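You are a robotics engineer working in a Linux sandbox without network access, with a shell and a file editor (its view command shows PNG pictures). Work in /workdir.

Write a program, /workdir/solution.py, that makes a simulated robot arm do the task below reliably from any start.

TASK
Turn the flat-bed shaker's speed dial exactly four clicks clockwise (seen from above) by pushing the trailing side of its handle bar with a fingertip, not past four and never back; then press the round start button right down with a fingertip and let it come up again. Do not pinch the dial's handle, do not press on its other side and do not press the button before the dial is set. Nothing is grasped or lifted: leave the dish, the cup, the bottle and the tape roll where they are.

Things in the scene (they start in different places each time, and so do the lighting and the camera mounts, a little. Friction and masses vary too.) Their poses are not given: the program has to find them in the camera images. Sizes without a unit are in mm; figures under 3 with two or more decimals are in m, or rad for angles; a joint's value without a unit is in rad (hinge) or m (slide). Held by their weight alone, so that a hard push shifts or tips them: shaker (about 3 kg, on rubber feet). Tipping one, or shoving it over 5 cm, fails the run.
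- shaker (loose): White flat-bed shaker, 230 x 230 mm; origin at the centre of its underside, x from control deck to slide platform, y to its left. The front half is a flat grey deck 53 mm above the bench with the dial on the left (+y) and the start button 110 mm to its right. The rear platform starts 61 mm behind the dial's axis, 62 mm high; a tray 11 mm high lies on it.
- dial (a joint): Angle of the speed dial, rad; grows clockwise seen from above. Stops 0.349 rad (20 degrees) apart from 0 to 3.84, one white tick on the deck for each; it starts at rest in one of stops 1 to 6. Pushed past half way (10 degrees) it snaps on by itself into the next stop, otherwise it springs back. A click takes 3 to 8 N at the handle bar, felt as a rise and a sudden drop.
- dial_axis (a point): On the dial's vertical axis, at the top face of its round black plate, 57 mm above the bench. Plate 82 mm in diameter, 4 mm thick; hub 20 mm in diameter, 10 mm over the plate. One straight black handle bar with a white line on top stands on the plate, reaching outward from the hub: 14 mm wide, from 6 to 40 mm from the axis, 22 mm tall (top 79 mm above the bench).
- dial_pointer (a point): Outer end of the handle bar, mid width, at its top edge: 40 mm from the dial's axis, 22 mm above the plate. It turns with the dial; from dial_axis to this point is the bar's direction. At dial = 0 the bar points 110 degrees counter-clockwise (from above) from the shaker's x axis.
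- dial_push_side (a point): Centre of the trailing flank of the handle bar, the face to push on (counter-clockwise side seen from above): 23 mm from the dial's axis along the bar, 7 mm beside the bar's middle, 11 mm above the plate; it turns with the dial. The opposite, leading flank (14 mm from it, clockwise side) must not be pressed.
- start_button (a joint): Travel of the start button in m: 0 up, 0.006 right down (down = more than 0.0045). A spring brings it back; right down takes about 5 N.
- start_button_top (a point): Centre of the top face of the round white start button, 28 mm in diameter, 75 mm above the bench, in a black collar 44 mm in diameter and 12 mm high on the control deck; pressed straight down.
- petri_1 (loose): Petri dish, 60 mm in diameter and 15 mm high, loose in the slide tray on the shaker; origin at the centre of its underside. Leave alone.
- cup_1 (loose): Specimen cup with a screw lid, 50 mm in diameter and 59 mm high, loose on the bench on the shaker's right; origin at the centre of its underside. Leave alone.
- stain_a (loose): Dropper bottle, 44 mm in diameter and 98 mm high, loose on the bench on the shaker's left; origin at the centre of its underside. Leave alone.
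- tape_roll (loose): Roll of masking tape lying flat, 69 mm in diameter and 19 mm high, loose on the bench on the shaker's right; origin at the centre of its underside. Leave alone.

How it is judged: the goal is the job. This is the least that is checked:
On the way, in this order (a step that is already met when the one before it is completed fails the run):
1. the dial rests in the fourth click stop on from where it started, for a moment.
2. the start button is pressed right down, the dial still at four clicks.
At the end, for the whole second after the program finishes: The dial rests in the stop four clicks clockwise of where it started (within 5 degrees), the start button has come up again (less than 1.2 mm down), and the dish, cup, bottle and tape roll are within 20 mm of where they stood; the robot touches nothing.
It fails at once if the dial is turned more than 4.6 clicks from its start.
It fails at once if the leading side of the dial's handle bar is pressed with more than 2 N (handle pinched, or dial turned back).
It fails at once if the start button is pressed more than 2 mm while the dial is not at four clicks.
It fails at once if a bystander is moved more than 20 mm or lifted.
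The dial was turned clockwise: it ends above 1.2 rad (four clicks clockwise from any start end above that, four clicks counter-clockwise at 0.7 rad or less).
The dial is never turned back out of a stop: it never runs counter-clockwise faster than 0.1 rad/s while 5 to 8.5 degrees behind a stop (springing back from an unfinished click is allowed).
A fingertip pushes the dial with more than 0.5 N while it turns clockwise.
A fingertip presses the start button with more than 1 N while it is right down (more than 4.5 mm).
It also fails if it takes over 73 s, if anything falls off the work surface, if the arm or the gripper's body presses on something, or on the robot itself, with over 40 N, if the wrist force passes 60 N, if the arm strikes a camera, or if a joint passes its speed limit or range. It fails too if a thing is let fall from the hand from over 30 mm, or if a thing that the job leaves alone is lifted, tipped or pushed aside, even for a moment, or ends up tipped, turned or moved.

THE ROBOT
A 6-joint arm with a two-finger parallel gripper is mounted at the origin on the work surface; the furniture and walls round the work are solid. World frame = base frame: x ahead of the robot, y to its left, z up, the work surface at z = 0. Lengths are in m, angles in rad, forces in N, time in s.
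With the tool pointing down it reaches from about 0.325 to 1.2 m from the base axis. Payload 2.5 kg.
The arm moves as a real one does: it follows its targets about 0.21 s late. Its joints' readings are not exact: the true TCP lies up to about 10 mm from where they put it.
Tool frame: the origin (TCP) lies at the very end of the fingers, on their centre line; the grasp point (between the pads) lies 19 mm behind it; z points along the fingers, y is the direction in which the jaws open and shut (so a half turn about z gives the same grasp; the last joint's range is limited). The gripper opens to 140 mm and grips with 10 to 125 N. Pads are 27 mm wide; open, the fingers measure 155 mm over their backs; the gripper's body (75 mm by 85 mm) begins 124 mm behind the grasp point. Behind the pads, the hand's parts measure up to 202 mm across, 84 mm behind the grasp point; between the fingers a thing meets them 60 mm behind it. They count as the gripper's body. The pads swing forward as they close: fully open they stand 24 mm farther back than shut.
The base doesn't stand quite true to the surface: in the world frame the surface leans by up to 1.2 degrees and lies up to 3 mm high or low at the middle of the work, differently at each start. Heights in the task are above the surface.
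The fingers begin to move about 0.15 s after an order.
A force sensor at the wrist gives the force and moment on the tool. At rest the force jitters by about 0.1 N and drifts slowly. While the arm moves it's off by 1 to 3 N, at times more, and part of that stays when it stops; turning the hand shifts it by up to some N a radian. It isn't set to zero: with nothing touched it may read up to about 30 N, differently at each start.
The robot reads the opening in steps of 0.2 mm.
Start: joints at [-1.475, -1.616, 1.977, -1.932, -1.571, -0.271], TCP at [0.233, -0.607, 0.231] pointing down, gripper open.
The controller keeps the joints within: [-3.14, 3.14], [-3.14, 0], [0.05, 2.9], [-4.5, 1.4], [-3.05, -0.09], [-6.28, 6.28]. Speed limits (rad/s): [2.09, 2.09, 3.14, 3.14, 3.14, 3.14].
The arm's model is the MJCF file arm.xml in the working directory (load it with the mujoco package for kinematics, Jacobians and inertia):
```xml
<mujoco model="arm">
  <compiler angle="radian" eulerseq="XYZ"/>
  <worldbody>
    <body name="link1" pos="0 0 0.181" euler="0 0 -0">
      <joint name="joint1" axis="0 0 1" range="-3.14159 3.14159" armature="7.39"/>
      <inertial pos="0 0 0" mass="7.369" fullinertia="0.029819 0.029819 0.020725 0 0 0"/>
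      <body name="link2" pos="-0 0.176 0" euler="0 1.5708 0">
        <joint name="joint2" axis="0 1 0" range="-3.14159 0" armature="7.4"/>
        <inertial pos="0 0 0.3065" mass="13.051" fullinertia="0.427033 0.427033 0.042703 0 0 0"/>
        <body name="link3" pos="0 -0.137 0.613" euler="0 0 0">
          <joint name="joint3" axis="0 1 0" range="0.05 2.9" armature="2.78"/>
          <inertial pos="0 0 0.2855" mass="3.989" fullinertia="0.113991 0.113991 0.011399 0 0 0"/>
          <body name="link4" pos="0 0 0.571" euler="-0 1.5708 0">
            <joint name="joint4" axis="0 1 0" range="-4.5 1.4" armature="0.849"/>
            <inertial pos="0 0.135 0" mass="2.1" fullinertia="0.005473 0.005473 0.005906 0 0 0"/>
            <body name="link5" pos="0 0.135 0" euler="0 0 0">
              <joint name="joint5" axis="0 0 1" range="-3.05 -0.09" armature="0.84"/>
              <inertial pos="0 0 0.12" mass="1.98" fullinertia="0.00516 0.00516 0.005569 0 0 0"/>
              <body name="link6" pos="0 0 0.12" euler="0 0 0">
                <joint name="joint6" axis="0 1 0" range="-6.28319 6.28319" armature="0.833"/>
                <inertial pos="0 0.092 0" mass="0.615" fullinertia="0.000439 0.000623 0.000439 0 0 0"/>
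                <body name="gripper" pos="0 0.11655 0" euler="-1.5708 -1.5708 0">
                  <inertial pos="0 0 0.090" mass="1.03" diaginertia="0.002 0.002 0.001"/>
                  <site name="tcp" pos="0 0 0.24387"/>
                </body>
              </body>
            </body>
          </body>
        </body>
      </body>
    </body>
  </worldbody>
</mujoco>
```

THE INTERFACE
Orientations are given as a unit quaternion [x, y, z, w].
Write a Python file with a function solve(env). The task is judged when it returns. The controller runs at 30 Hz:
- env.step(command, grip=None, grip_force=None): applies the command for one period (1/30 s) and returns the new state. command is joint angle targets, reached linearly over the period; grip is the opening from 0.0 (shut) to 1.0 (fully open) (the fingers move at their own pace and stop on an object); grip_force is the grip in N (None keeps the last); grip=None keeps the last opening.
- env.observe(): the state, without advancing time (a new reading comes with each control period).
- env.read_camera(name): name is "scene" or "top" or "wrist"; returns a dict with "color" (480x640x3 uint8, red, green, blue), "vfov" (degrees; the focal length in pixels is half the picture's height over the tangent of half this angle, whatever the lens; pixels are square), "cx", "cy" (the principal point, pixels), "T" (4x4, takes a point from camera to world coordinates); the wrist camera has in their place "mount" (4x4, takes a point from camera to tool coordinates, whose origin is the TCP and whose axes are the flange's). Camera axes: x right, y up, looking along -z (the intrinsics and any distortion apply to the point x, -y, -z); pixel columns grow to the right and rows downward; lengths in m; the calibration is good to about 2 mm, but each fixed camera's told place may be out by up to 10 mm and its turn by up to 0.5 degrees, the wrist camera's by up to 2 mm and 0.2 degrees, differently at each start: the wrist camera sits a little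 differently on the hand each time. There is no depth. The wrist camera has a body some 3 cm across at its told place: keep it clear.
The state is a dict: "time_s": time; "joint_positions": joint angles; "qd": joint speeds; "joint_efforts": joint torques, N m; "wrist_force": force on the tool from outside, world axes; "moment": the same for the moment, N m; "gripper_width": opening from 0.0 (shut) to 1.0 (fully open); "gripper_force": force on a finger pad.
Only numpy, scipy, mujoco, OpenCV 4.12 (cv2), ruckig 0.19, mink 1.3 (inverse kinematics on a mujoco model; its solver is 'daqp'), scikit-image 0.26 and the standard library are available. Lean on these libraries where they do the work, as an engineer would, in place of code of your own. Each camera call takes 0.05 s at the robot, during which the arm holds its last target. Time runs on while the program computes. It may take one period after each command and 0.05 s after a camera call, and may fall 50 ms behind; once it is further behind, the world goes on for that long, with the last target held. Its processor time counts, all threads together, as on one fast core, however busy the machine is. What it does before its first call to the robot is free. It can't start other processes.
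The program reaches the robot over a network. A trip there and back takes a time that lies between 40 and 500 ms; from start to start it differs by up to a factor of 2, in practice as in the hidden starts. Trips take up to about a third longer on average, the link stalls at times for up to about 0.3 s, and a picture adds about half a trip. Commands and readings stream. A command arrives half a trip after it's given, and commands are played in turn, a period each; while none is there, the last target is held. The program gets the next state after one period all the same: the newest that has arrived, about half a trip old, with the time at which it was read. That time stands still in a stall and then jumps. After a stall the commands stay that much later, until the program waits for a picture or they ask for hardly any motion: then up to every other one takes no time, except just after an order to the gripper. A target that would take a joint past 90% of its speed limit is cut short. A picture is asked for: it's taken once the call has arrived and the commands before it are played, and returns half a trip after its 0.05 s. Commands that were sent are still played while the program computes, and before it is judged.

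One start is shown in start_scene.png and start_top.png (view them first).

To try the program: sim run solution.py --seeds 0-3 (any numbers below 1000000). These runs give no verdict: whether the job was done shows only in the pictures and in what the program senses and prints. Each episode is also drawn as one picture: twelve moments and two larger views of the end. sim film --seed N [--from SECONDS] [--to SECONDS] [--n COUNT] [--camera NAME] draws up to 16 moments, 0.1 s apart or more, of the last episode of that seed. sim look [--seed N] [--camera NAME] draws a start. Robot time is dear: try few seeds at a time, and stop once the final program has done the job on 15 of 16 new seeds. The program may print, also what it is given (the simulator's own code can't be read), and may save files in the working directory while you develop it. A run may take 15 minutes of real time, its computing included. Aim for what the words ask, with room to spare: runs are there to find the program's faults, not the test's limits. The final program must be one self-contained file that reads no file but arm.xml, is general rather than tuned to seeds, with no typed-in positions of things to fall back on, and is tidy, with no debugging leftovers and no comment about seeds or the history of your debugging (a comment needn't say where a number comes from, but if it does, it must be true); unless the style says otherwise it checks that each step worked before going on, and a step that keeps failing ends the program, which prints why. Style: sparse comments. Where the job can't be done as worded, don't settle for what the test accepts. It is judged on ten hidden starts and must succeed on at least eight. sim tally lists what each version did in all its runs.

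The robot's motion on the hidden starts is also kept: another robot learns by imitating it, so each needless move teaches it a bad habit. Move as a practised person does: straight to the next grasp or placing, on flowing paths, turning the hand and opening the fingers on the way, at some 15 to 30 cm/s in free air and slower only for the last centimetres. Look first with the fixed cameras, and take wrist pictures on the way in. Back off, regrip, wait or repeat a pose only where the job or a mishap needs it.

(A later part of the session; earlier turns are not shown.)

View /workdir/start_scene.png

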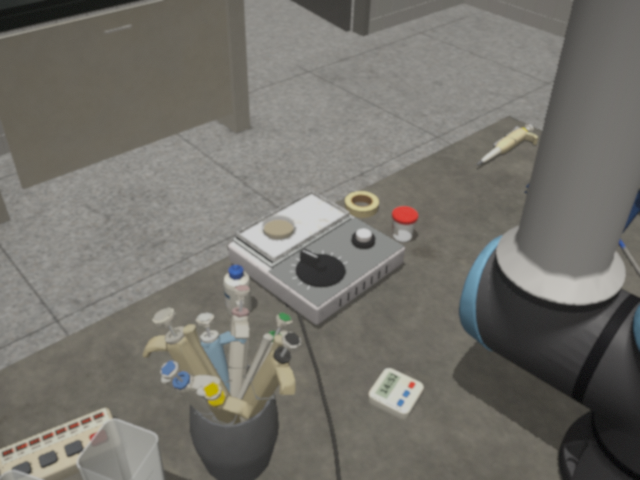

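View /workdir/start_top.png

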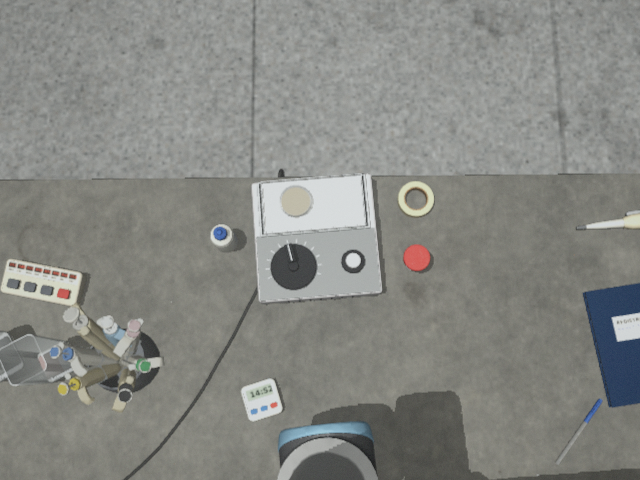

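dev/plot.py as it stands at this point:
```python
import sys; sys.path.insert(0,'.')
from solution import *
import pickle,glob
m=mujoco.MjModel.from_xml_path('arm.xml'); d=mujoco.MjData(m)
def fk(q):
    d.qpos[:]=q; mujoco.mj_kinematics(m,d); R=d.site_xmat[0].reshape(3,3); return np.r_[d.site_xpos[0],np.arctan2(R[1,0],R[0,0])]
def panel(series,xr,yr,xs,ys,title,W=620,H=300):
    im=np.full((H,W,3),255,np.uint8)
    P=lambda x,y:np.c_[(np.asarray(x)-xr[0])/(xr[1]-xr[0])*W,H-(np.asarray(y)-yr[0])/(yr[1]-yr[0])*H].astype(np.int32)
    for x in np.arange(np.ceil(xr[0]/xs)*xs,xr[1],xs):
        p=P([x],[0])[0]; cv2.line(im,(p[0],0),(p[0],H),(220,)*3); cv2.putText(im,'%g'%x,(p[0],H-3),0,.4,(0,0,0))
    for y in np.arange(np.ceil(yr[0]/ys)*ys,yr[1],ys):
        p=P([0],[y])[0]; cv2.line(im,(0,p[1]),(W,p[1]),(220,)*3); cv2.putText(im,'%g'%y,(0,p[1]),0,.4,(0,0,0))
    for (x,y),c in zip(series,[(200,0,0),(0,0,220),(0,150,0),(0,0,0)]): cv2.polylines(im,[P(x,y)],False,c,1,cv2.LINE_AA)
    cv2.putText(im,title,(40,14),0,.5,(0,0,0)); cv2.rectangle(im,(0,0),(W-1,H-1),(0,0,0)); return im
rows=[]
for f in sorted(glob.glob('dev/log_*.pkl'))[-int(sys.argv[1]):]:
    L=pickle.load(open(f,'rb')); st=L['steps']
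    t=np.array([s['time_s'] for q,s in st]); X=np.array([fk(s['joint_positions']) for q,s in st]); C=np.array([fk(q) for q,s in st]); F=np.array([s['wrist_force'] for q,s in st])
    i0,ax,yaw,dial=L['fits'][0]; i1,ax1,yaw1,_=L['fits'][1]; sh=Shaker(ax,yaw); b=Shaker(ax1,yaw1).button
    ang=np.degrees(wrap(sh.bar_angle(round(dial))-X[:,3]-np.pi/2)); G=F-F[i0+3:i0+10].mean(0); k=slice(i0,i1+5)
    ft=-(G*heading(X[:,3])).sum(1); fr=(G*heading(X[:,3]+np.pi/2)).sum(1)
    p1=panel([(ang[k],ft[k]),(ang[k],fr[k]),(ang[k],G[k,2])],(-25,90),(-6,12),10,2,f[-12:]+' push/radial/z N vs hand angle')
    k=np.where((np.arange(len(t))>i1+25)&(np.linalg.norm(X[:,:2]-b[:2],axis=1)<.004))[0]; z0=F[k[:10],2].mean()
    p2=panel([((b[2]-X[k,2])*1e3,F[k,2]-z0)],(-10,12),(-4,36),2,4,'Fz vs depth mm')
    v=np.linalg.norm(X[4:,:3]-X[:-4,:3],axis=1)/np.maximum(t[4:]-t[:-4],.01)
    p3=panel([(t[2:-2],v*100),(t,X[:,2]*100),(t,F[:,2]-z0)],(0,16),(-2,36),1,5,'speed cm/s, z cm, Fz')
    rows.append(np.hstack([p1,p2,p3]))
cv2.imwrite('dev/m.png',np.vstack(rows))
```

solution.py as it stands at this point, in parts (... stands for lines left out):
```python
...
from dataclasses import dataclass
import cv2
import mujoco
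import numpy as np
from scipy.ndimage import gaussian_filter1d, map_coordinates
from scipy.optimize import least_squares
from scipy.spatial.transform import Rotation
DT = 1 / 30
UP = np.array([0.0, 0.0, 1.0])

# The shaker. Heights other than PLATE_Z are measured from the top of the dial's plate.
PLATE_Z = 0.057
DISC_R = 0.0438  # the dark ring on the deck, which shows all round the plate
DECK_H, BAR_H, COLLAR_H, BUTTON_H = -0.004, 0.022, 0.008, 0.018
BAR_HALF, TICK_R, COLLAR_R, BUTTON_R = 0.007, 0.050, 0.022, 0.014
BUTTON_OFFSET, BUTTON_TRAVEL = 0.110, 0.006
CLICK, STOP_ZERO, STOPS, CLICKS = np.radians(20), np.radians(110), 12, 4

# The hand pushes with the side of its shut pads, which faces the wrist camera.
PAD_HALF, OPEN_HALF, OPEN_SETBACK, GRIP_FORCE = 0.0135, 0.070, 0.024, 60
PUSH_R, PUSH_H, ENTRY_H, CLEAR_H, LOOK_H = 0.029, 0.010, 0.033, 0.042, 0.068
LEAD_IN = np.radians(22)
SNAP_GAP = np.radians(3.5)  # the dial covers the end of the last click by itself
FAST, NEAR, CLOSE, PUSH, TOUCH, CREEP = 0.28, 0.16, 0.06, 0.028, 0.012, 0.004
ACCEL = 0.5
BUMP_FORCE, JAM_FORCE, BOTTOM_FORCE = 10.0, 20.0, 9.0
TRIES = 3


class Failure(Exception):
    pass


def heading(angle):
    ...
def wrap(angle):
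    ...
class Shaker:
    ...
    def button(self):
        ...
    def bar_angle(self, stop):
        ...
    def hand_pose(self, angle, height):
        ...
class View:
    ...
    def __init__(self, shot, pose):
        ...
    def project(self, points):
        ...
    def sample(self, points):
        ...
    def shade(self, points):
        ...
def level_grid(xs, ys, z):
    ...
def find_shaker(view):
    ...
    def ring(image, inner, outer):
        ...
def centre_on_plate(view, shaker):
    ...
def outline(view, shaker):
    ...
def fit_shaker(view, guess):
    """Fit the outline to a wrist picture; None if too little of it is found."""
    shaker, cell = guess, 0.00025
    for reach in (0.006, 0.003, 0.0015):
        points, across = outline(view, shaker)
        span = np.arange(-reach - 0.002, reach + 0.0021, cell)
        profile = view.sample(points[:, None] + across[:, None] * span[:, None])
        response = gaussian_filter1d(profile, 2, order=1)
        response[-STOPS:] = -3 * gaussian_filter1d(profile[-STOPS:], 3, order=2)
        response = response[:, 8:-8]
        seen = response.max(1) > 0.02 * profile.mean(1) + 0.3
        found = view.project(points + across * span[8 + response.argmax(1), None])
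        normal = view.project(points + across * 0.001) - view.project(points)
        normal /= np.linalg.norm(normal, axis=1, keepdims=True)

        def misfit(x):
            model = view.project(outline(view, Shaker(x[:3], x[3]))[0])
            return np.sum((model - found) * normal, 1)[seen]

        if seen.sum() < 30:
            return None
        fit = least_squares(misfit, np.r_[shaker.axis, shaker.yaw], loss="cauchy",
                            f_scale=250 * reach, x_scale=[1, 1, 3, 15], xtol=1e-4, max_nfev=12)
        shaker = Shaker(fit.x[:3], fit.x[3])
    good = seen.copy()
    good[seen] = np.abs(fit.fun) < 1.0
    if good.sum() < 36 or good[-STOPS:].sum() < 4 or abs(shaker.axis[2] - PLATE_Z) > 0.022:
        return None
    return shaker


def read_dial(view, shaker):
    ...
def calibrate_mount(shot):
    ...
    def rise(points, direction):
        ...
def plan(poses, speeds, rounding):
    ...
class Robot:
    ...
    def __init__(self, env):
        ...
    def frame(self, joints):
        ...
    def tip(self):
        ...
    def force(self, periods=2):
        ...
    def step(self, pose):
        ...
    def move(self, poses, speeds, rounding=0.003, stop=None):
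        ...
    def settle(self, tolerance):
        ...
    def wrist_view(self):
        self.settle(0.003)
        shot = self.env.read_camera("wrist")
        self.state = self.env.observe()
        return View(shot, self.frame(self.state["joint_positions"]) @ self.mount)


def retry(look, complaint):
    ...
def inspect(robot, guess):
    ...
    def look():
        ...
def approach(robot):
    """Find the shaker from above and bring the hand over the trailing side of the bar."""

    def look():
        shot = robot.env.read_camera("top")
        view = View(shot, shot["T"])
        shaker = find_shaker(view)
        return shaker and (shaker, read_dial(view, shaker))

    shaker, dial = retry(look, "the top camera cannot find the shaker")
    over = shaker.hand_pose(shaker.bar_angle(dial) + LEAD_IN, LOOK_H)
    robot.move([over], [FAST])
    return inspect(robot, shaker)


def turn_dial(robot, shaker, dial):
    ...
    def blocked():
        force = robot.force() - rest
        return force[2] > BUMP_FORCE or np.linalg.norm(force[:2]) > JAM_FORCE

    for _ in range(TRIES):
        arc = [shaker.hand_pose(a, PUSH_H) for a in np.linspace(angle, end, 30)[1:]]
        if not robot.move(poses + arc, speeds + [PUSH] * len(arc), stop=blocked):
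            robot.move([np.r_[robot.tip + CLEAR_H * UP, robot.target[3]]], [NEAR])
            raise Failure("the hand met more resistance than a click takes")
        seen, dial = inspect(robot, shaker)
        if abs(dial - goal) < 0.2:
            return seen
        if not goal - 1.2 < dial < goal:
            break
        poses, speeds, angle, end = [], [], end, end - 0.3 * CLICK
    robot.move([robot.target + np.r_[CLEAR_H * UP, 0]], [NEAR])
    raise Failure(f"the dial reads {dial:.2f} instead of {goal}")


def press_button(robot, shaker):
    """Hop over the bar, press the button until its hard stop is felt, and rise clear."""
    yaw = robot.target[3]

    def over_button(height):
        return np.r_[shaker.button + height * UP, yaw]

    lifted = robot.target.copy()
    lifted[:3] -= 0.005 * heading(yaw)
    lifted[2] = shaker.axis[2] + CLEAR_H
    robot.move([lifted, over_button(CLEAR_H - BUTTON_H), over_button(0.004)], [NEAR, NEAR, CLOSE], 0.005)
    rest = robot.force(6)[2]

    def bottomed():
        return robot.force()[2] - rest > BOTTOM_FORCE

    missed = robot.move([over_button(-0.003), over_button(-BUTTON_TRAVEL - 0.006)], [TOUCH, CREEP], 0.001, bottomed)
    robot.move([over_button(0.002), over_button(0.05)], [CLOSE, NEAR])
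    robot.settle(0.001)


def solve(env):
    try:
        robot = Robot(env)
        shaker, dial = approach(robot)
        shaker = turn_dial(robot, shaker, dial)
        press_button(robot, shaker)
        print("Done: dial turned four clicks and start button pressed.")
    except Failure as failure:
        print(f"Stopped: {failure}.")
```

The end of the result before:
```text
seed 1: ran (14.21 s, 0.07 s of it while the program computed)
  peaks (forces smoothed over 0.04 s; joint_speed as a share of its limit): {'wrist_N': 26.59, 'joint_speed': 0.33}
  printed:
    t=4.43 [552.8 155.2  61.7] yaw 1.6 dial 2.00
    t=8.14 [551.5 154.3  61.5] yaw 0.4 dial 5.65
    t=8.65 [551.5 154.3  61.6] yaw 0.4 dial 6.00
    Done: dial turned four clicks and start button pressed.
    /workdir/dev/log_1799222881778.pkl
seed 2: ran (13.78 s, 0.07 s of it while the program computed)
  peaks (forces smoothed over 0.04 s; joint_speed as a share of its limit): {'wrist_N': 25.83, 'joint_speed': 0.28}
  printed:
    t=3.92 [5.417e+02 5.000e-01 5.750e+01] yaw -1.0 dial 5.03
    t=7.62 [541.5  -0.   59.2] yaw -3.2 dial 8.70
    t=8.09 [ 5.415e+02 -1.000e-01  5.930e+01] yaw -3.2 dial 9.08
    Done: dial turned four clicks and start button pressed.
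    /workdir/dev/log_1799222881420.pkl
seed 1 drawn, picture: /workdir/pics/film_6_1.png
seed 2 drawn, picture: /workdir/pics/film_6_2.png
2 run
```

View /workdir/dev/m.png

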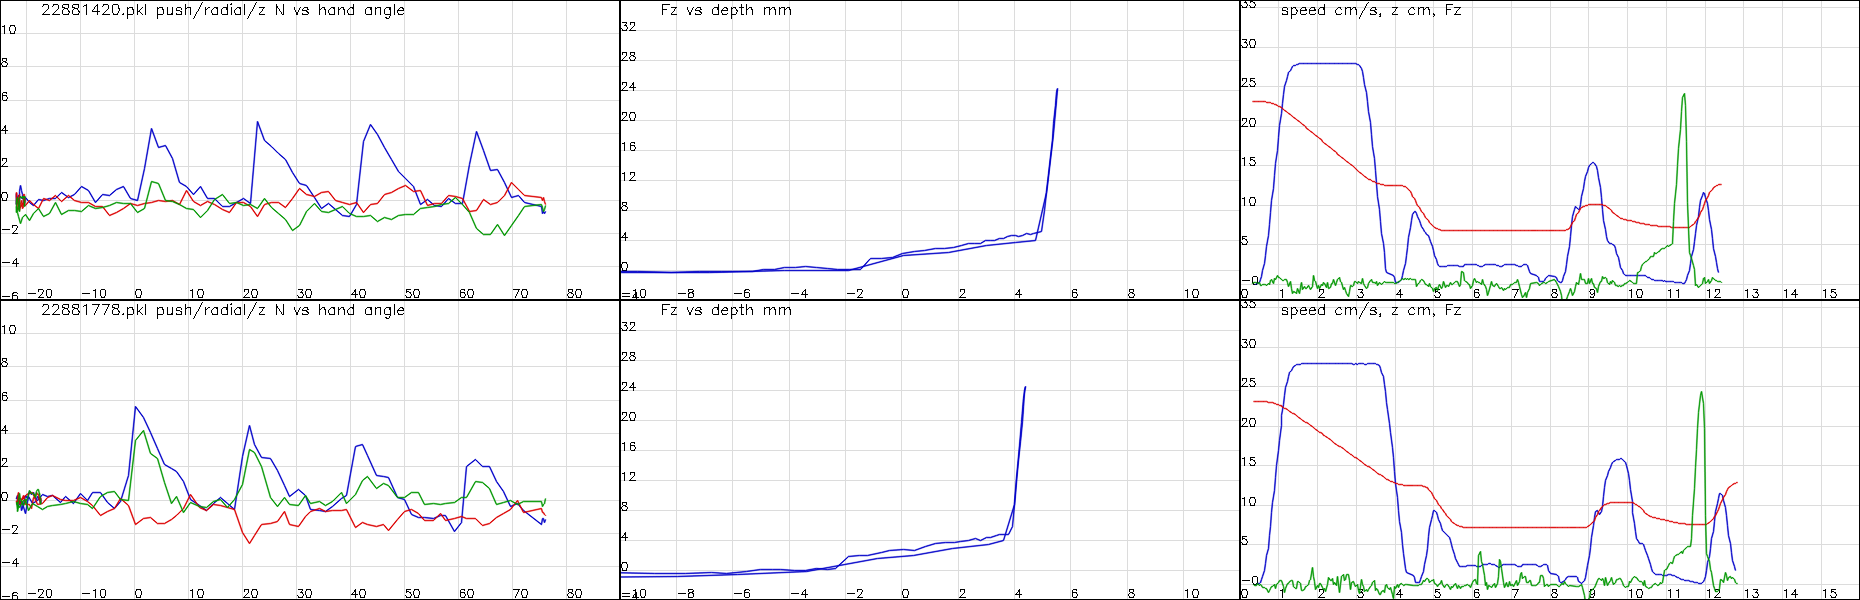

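```bash
cd /workdir; cat > dev/t5.py <<'E'
import sys; sys.path.insert(0,'.')
src=open('solution.py').read().replace("    if good.sum() <","    global DBG; DBG=(found,seen,good,fit)\n    if good.sum() <")
exec(src)
import pickle,glob
np.set_printoptions(precision=1,suppress=True)
m=mujoco.MjModel.from_xml_path('arm.xml'); d=mujoco.MjData(m)
def fr(q):
    d.qpos[:]=q; mujoco.mj_kinematics(m,d); T=np.eye(4); T[:3,:3]=d.site_xmat[0].reshape(3,3); T[:3,3]=d.site_xpos[0]; return T
rows=[]
for f in sorted(glob.glob('dev/log_*.pkl'))[-int(sys.argv[1]):]:
    L=pickle.load(open(f,'rb')); sh=L['shots']; mount=calibrate_mount(sh[0][2]); g=find_shaker(View(sh[1][2],sh[1][2]['T'])); ims=[]
    print(f,g.axis*1e3,np.degrees(g.yaw),(mount-sh[0][2]['mount'])[:2,3]*1e3)
    for n,i,r,s in sh[2:4]:
        v=View(r,fr(s['joint_positions'])@mount); g=fit_shaker(v,centre_on_plate(v,g)); found,seen,good,fit=DBG
        print('   ',g.axis*1e3,'btn',g.button*1e3,'yaw %.2f dial %.2f'%(np.degrees(g.yaw),read_dial(v,g)),good[:48].sum(),good[48:72].sum(),good[72:].sum(),fit.nfev)
        im=cv2.resize(r['color'][...,::-1],None,fx=1.5,fy=1.5)
        for p,k in zip(v.project(outline(v,g)[0]),good): cv2.circle(im,tuple(np.round(p*1.5+.25).astype(int)),2,(0,255,0) if k else (0,0,255),-1)
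        ims.append(im[:500])
    rows.append(np.hstack(ims))
cv2.imwrite('dev/z.png',np.vstack(rows[-4:]))
E
python dev/t5.py 2
```

View /workdir/dev/z.png

View /workdir/pics/film_6_1.png

```text
dev/log_1799222881420.pkl [542.   4.  57.] -2.0825652797308845 [ 3.8 -1.2]
    [541.7   0.5  57.5] btn [ 539.8 -109.5   75.5] yaw -0.98 dial 5.03 43 14 10 6
    [541.5  -0.   59.2] btn [ 535.5 -109.9   77.2] yaw -3.16 dial 8.70 38 10 6 10
dev/log_1799222881778.pkl [536. 166.  57.] 2.0825652797308845 [3.2 0.7]
    [552.8 155.2  61.7] btn [555.9  45.2  79.7] yaw 1.58 dial 2.00 45 12 12 3
    [551.5 154.3  61.5] btn [552.3  44.3  79.5] yaw 0.42 dial 5.65 39 10 8 4
```

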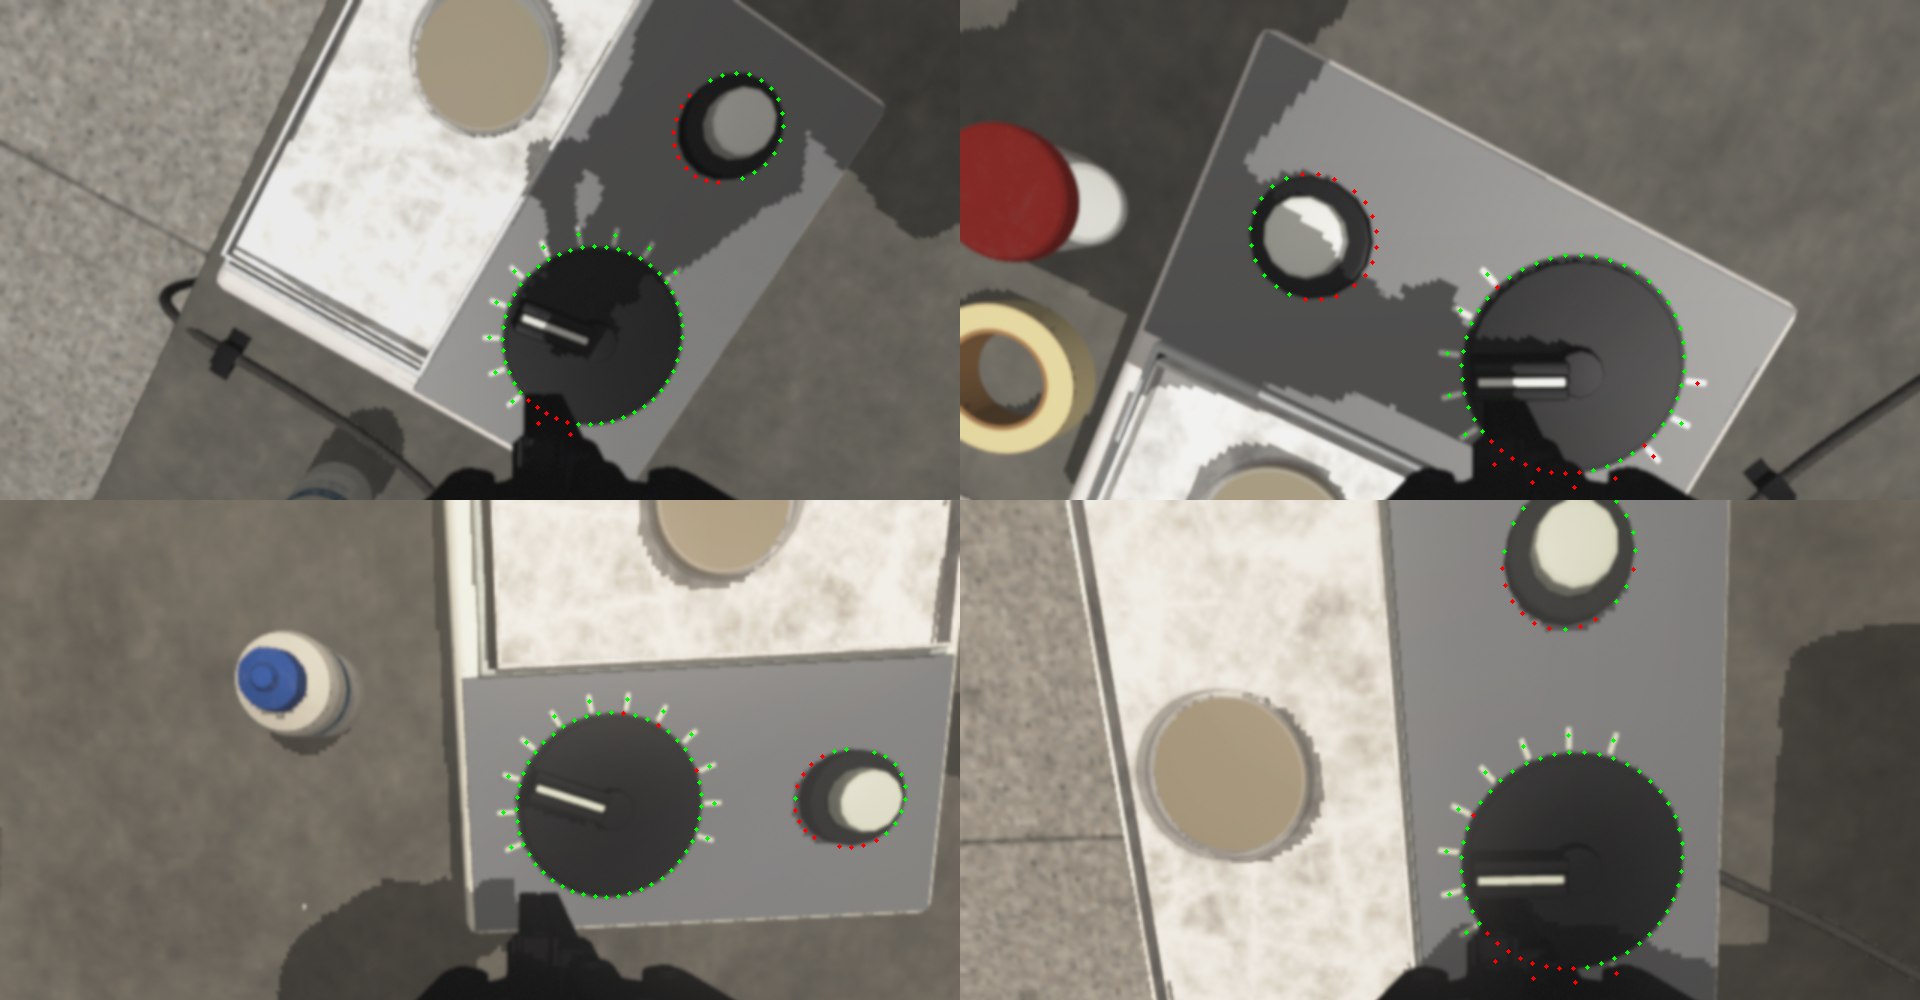

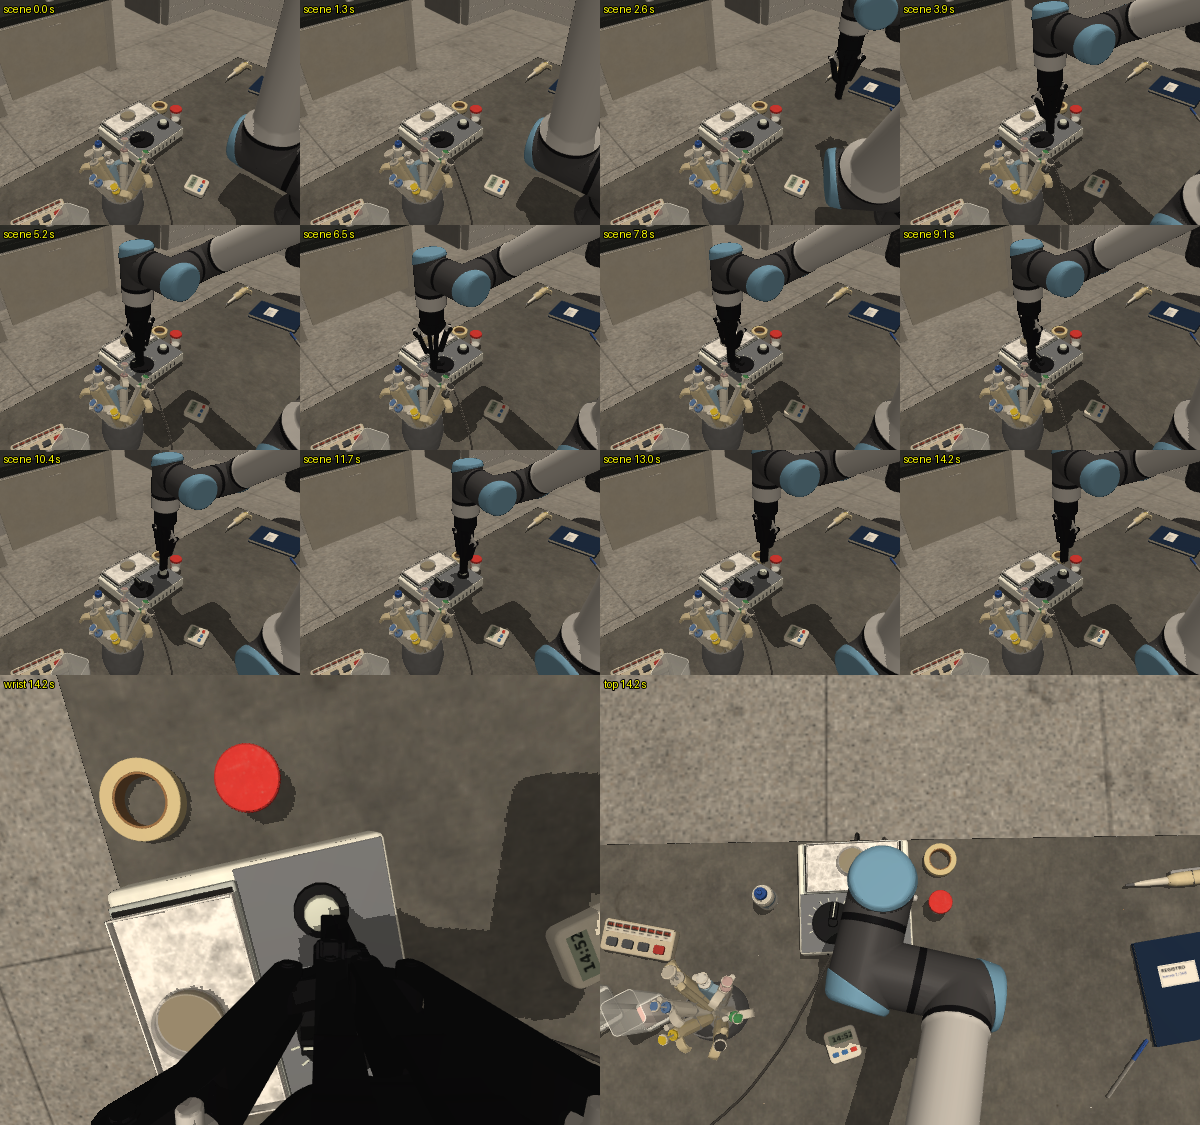

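```bash
cd /workdir; python - <<'E'
s=open('solution.py').read()
a=s.index('def press_button'); b=s.index('def solve')
s=s[:a]+'''def press_button(robot, shaker):
    """Hop over the bar, press the button until its hard stop is felt, and rise clear."""
    top, yaw = shaker.button, robot.target[3]
    rest = robot.force()[2]

    def over(height):
        return np.r_[top + height * UP, yaw]

    def bottomed():
        nonlocal rest
        if robot.tip[2] > top[2] + 0.005:
            rest = robot.force(6)[2]
        return robot.force()[2] - rest > BOTTOM_FORCE

    lifted = np.r_[robot.target[:2], shaker.axis[2] + CLEAR_H, yaw]
    lifted[:3] -= 0.005 * heading(yaw)
    poses, speeds = [lifted, over(CLEAR_H - BUTTON_H)], [NEAR, NEAR]
    for _ in range(TRIES):
        robot.move(poses + [over(0.004), over(-0.002)], speeds + [CLOSE, TOUCH], 0.005, bottomed)
        # The target leads the newest reading by little, so a slow link cannot build up force.
        for _ in range(round(10 / DT)):
            depth = top[2] - robot.tip[2]
            if bottomed() or depth > BUTTON_TRAVEL + DEPTH_DOUBT:
                break
            robot.step(over(min(robot.target[2] - top[2], -depth - PRESS_LEAD)))
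        if bottomed() and abs(depth - BUTTON_TRAVEL) < DEPTH_DOUBT:
            robot.move([over(0.002), over(0.05)], [CLOSE, NEAR])
            robot.settle(0.001)
            return
        robot.move([over(CLEAR_H - BUTTON_H)], [CLOSE])
        poses, speeds = [], []
    raise Failure("the button's hard stop was not felt where it should be")


'''+s[b:]
s=s.replace('''FAST, NEAR, CLOSE, PUSH, TOUCH, CREEP = 0.28, 0.16, 0.06, 0.028, 0.012, 0.004
ACCEL = 0.5
BUMP_FORCE, JAM_FORCE, BOTTOM_FORCE = 10.0, 20.0, 9.0
''','''PRESS_LEAD, DEPTH_DOUBT = 0.001, 0.005
FAST, NEAR, CLOSE, PUSH, TOUCH, ACCEL = 0.28, 0.18, 0.06, 0.03, 0.015, 0.5
JAM_FORCE, BOTTOM_FORCE = 18.0, 9.0
''')
s=s.replace('''        force = robot.force() - rest
        return force[2] > BUMP_FORCE or np.linalg.norm(force[:2]) > JAM_FORCE
''','''        return np.linalg.norm(robot.force() - rest) > JAM_FORCE
''')
s=s.replace("np.radians(3.5)","np.radians(2.5)").replace("0.0438","0.0435").replace("0.050, 0.022, 0.014","0.050, 0.0215, 0.014")
s=s.replace("        self.settle(0.003)\n","")
s=s.replace("    robot.move([over], [FAST])\n","    robot.move([over], [FAST])\n    robot.settle(0.002)\n")
s=s.replace("        seen, dial = inspect(robot, shaker)\n","        robot.settle(0.0007)\n        seen, dial = inspect(robot, shaker)\n")
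s=s.replace("end - 0.3 * CLICK","end - min(goal - dial, 0.4) * CLICK")
open('solution.py','w').write(s)
E
python dev/t5.py 2; cat solution.py dev/wrap.py > dev/run.py; sim run dev/run.py --seeds 3-6; python dev/plot.py 4; python dev/t5.py 4
```

View /workdir/dev/m.png

View /workdir/dev/z.png

```text
dev/log_1799222881420.pkl [542.   4.  57.] -2.0825652797308845 [ 3.8 -1.2]
    [542.    0.5  59. ] btn [ 540.  -109.5   77. ] yaw -1.08 dial 5.03 43 17 10 4
    [541.4  -0.4  60.5] btn [ 535.5 -110.2   78.5] yaw -3.07 dial 8.70 38 17 8 4
dev/log_1799222881778.pkl [536. 166.  57.] 2.0825652797308845 [3.2 0.7]
    [553.1 155.5  63.5] btn [556.4  45.6  81.5] yaw 1.70 dial 2.03 45 18 12 3
    [551.9 154.   63.2] btn [552.5  44.   81.2] yaw 0.33 dial 5.65 39 15 8 3
seed 3: ran (14.92 s, 0.07 s of it while the program computed)
  peaks (forces smoothed over 0.04 s; joint_speed as a share of its limit): {'wrist_N': 16.51, 'joint_speed': 0.31}
  printed:
    t=4.25 [530.2  84.3  58. ] yaw 1.0 dial 3.95
    t=8.10 [529.   83.1  58.9] yaw 0.4 dial 8.10
    Done: dial turned four clicks and start button pressed.
    /workdir/dev/log_1799222963010.pkl
seed 4: ran (13.64 s, 0.07 s of it while the program computed)
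  peaks (forces smoothed over 0.04 s; joint_speed as a share of its limit): {'wrist_N': 20.25, 'joint_speed': 0.29}
  printed:
    t=4.43 [566.6  61.   64.1] yaw -16.7 dial 4.00
    t=8.18 [566.3  60.2  64.2] yaw -17.1 dial 8.00
    Done: dial turned four clicks and start button pressed.
    /workdir/dev/log_1799222963323.pkl
seed 5: ran (14.86 s, 0.07 s of it while the program computed)
  peaks (forces smoothed over 0.04 s; joint_speed as a share of its limit): {'wrist_N': 19.28, 'joint_speed': 0.32}
  printed:
    t=4.36 [551.3 125.9  62.1] yaw -8.8 dial 0.93
    t=8.07 [550.3 124.9  62.4] yaw -9.0 dial 5.05
    Done: dial turned four clicks and start button pressed.
    /workdir/dev/log_1799222962857.pkl
seed 6: ran (14.12 s, 0.07 s of it while the program computed)
  peaks (forces smoothed over 0.04 s; joint_speed as a share of its limit): {'wrist_N': 21.62, 'joint_speed': 0.28}
  printed:
    t=3.95 [533.6   9.9  66.6] yaw -4.9 dial 6.03
    t=7.62 [532.    9.3  67. ] yaw -5.6 dial 10.00
    Done: dial turned four clicks and start button pressed.
    /workdir/dev/log_1799222963865.pkl
seed 3 drawn, picture: /workdir/pics/film_10_3.png
seed 4 drawn, picture: /workdir/pics/film_10_4.png
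seed 5 drawn, picture: /workdir/pics/film_10_5.png
seed 6 drawn, picture: /workdir/pics/film_10_6.png
4 run
dev/log_1799222962857.pkl [542. 124.  57.] -9.462322208025617 [ 1.  -1.4]
    [551.3 125.9  62.1] btn [534.4  17.2  80.1] yaw -8.81 dial 0.93 43 13 12 4
    [550.3 124.9  62.4] btn [533.   16.3  80.4] yaw -9.04 dial 5.05 38 11 9 6
dev/log_1799222963010.pkl [520.  76.  57.] 1.0609116902642277 [ 2.6 -0.9]
    [530.2  84.3  58. ] btn [532.1 -25.7  76. ] yaw 0.99 dial 3.95 41 20 12 3
    [529.   83.1  58.9] btn [529.7 -26.9  76.9] yaw 0.35 dial 8.10 39 22 7 4
dev/log_1799222963323.pkl [550.  64.  57.] -17.102728969052375 [ 1.4 -0.7]
    [566.6  61.   64.1] btn [534.9 -44.4  82.1] yaw -16.72 dial 4.00 42 18 12 3
    [566.3  60.2  64.2] btn [533.9 -44.9  82.2] yaw -17.13 dial 8.00 38 24 8 3
dev/log_1799222963865.pkl [526.   8.  57.] -5.290081205371269 [ 3.  -1.6]
    [533.6   9.9  66.6] btn [524.2 -99.6  84.6] yaw -4.94 dial 6.03 41 20 10 4
    [532.    9.3  67. ] btn [ 521.3 -100.2   85. ] yaw -5.60 dial 10.00 40 22 8 3
```

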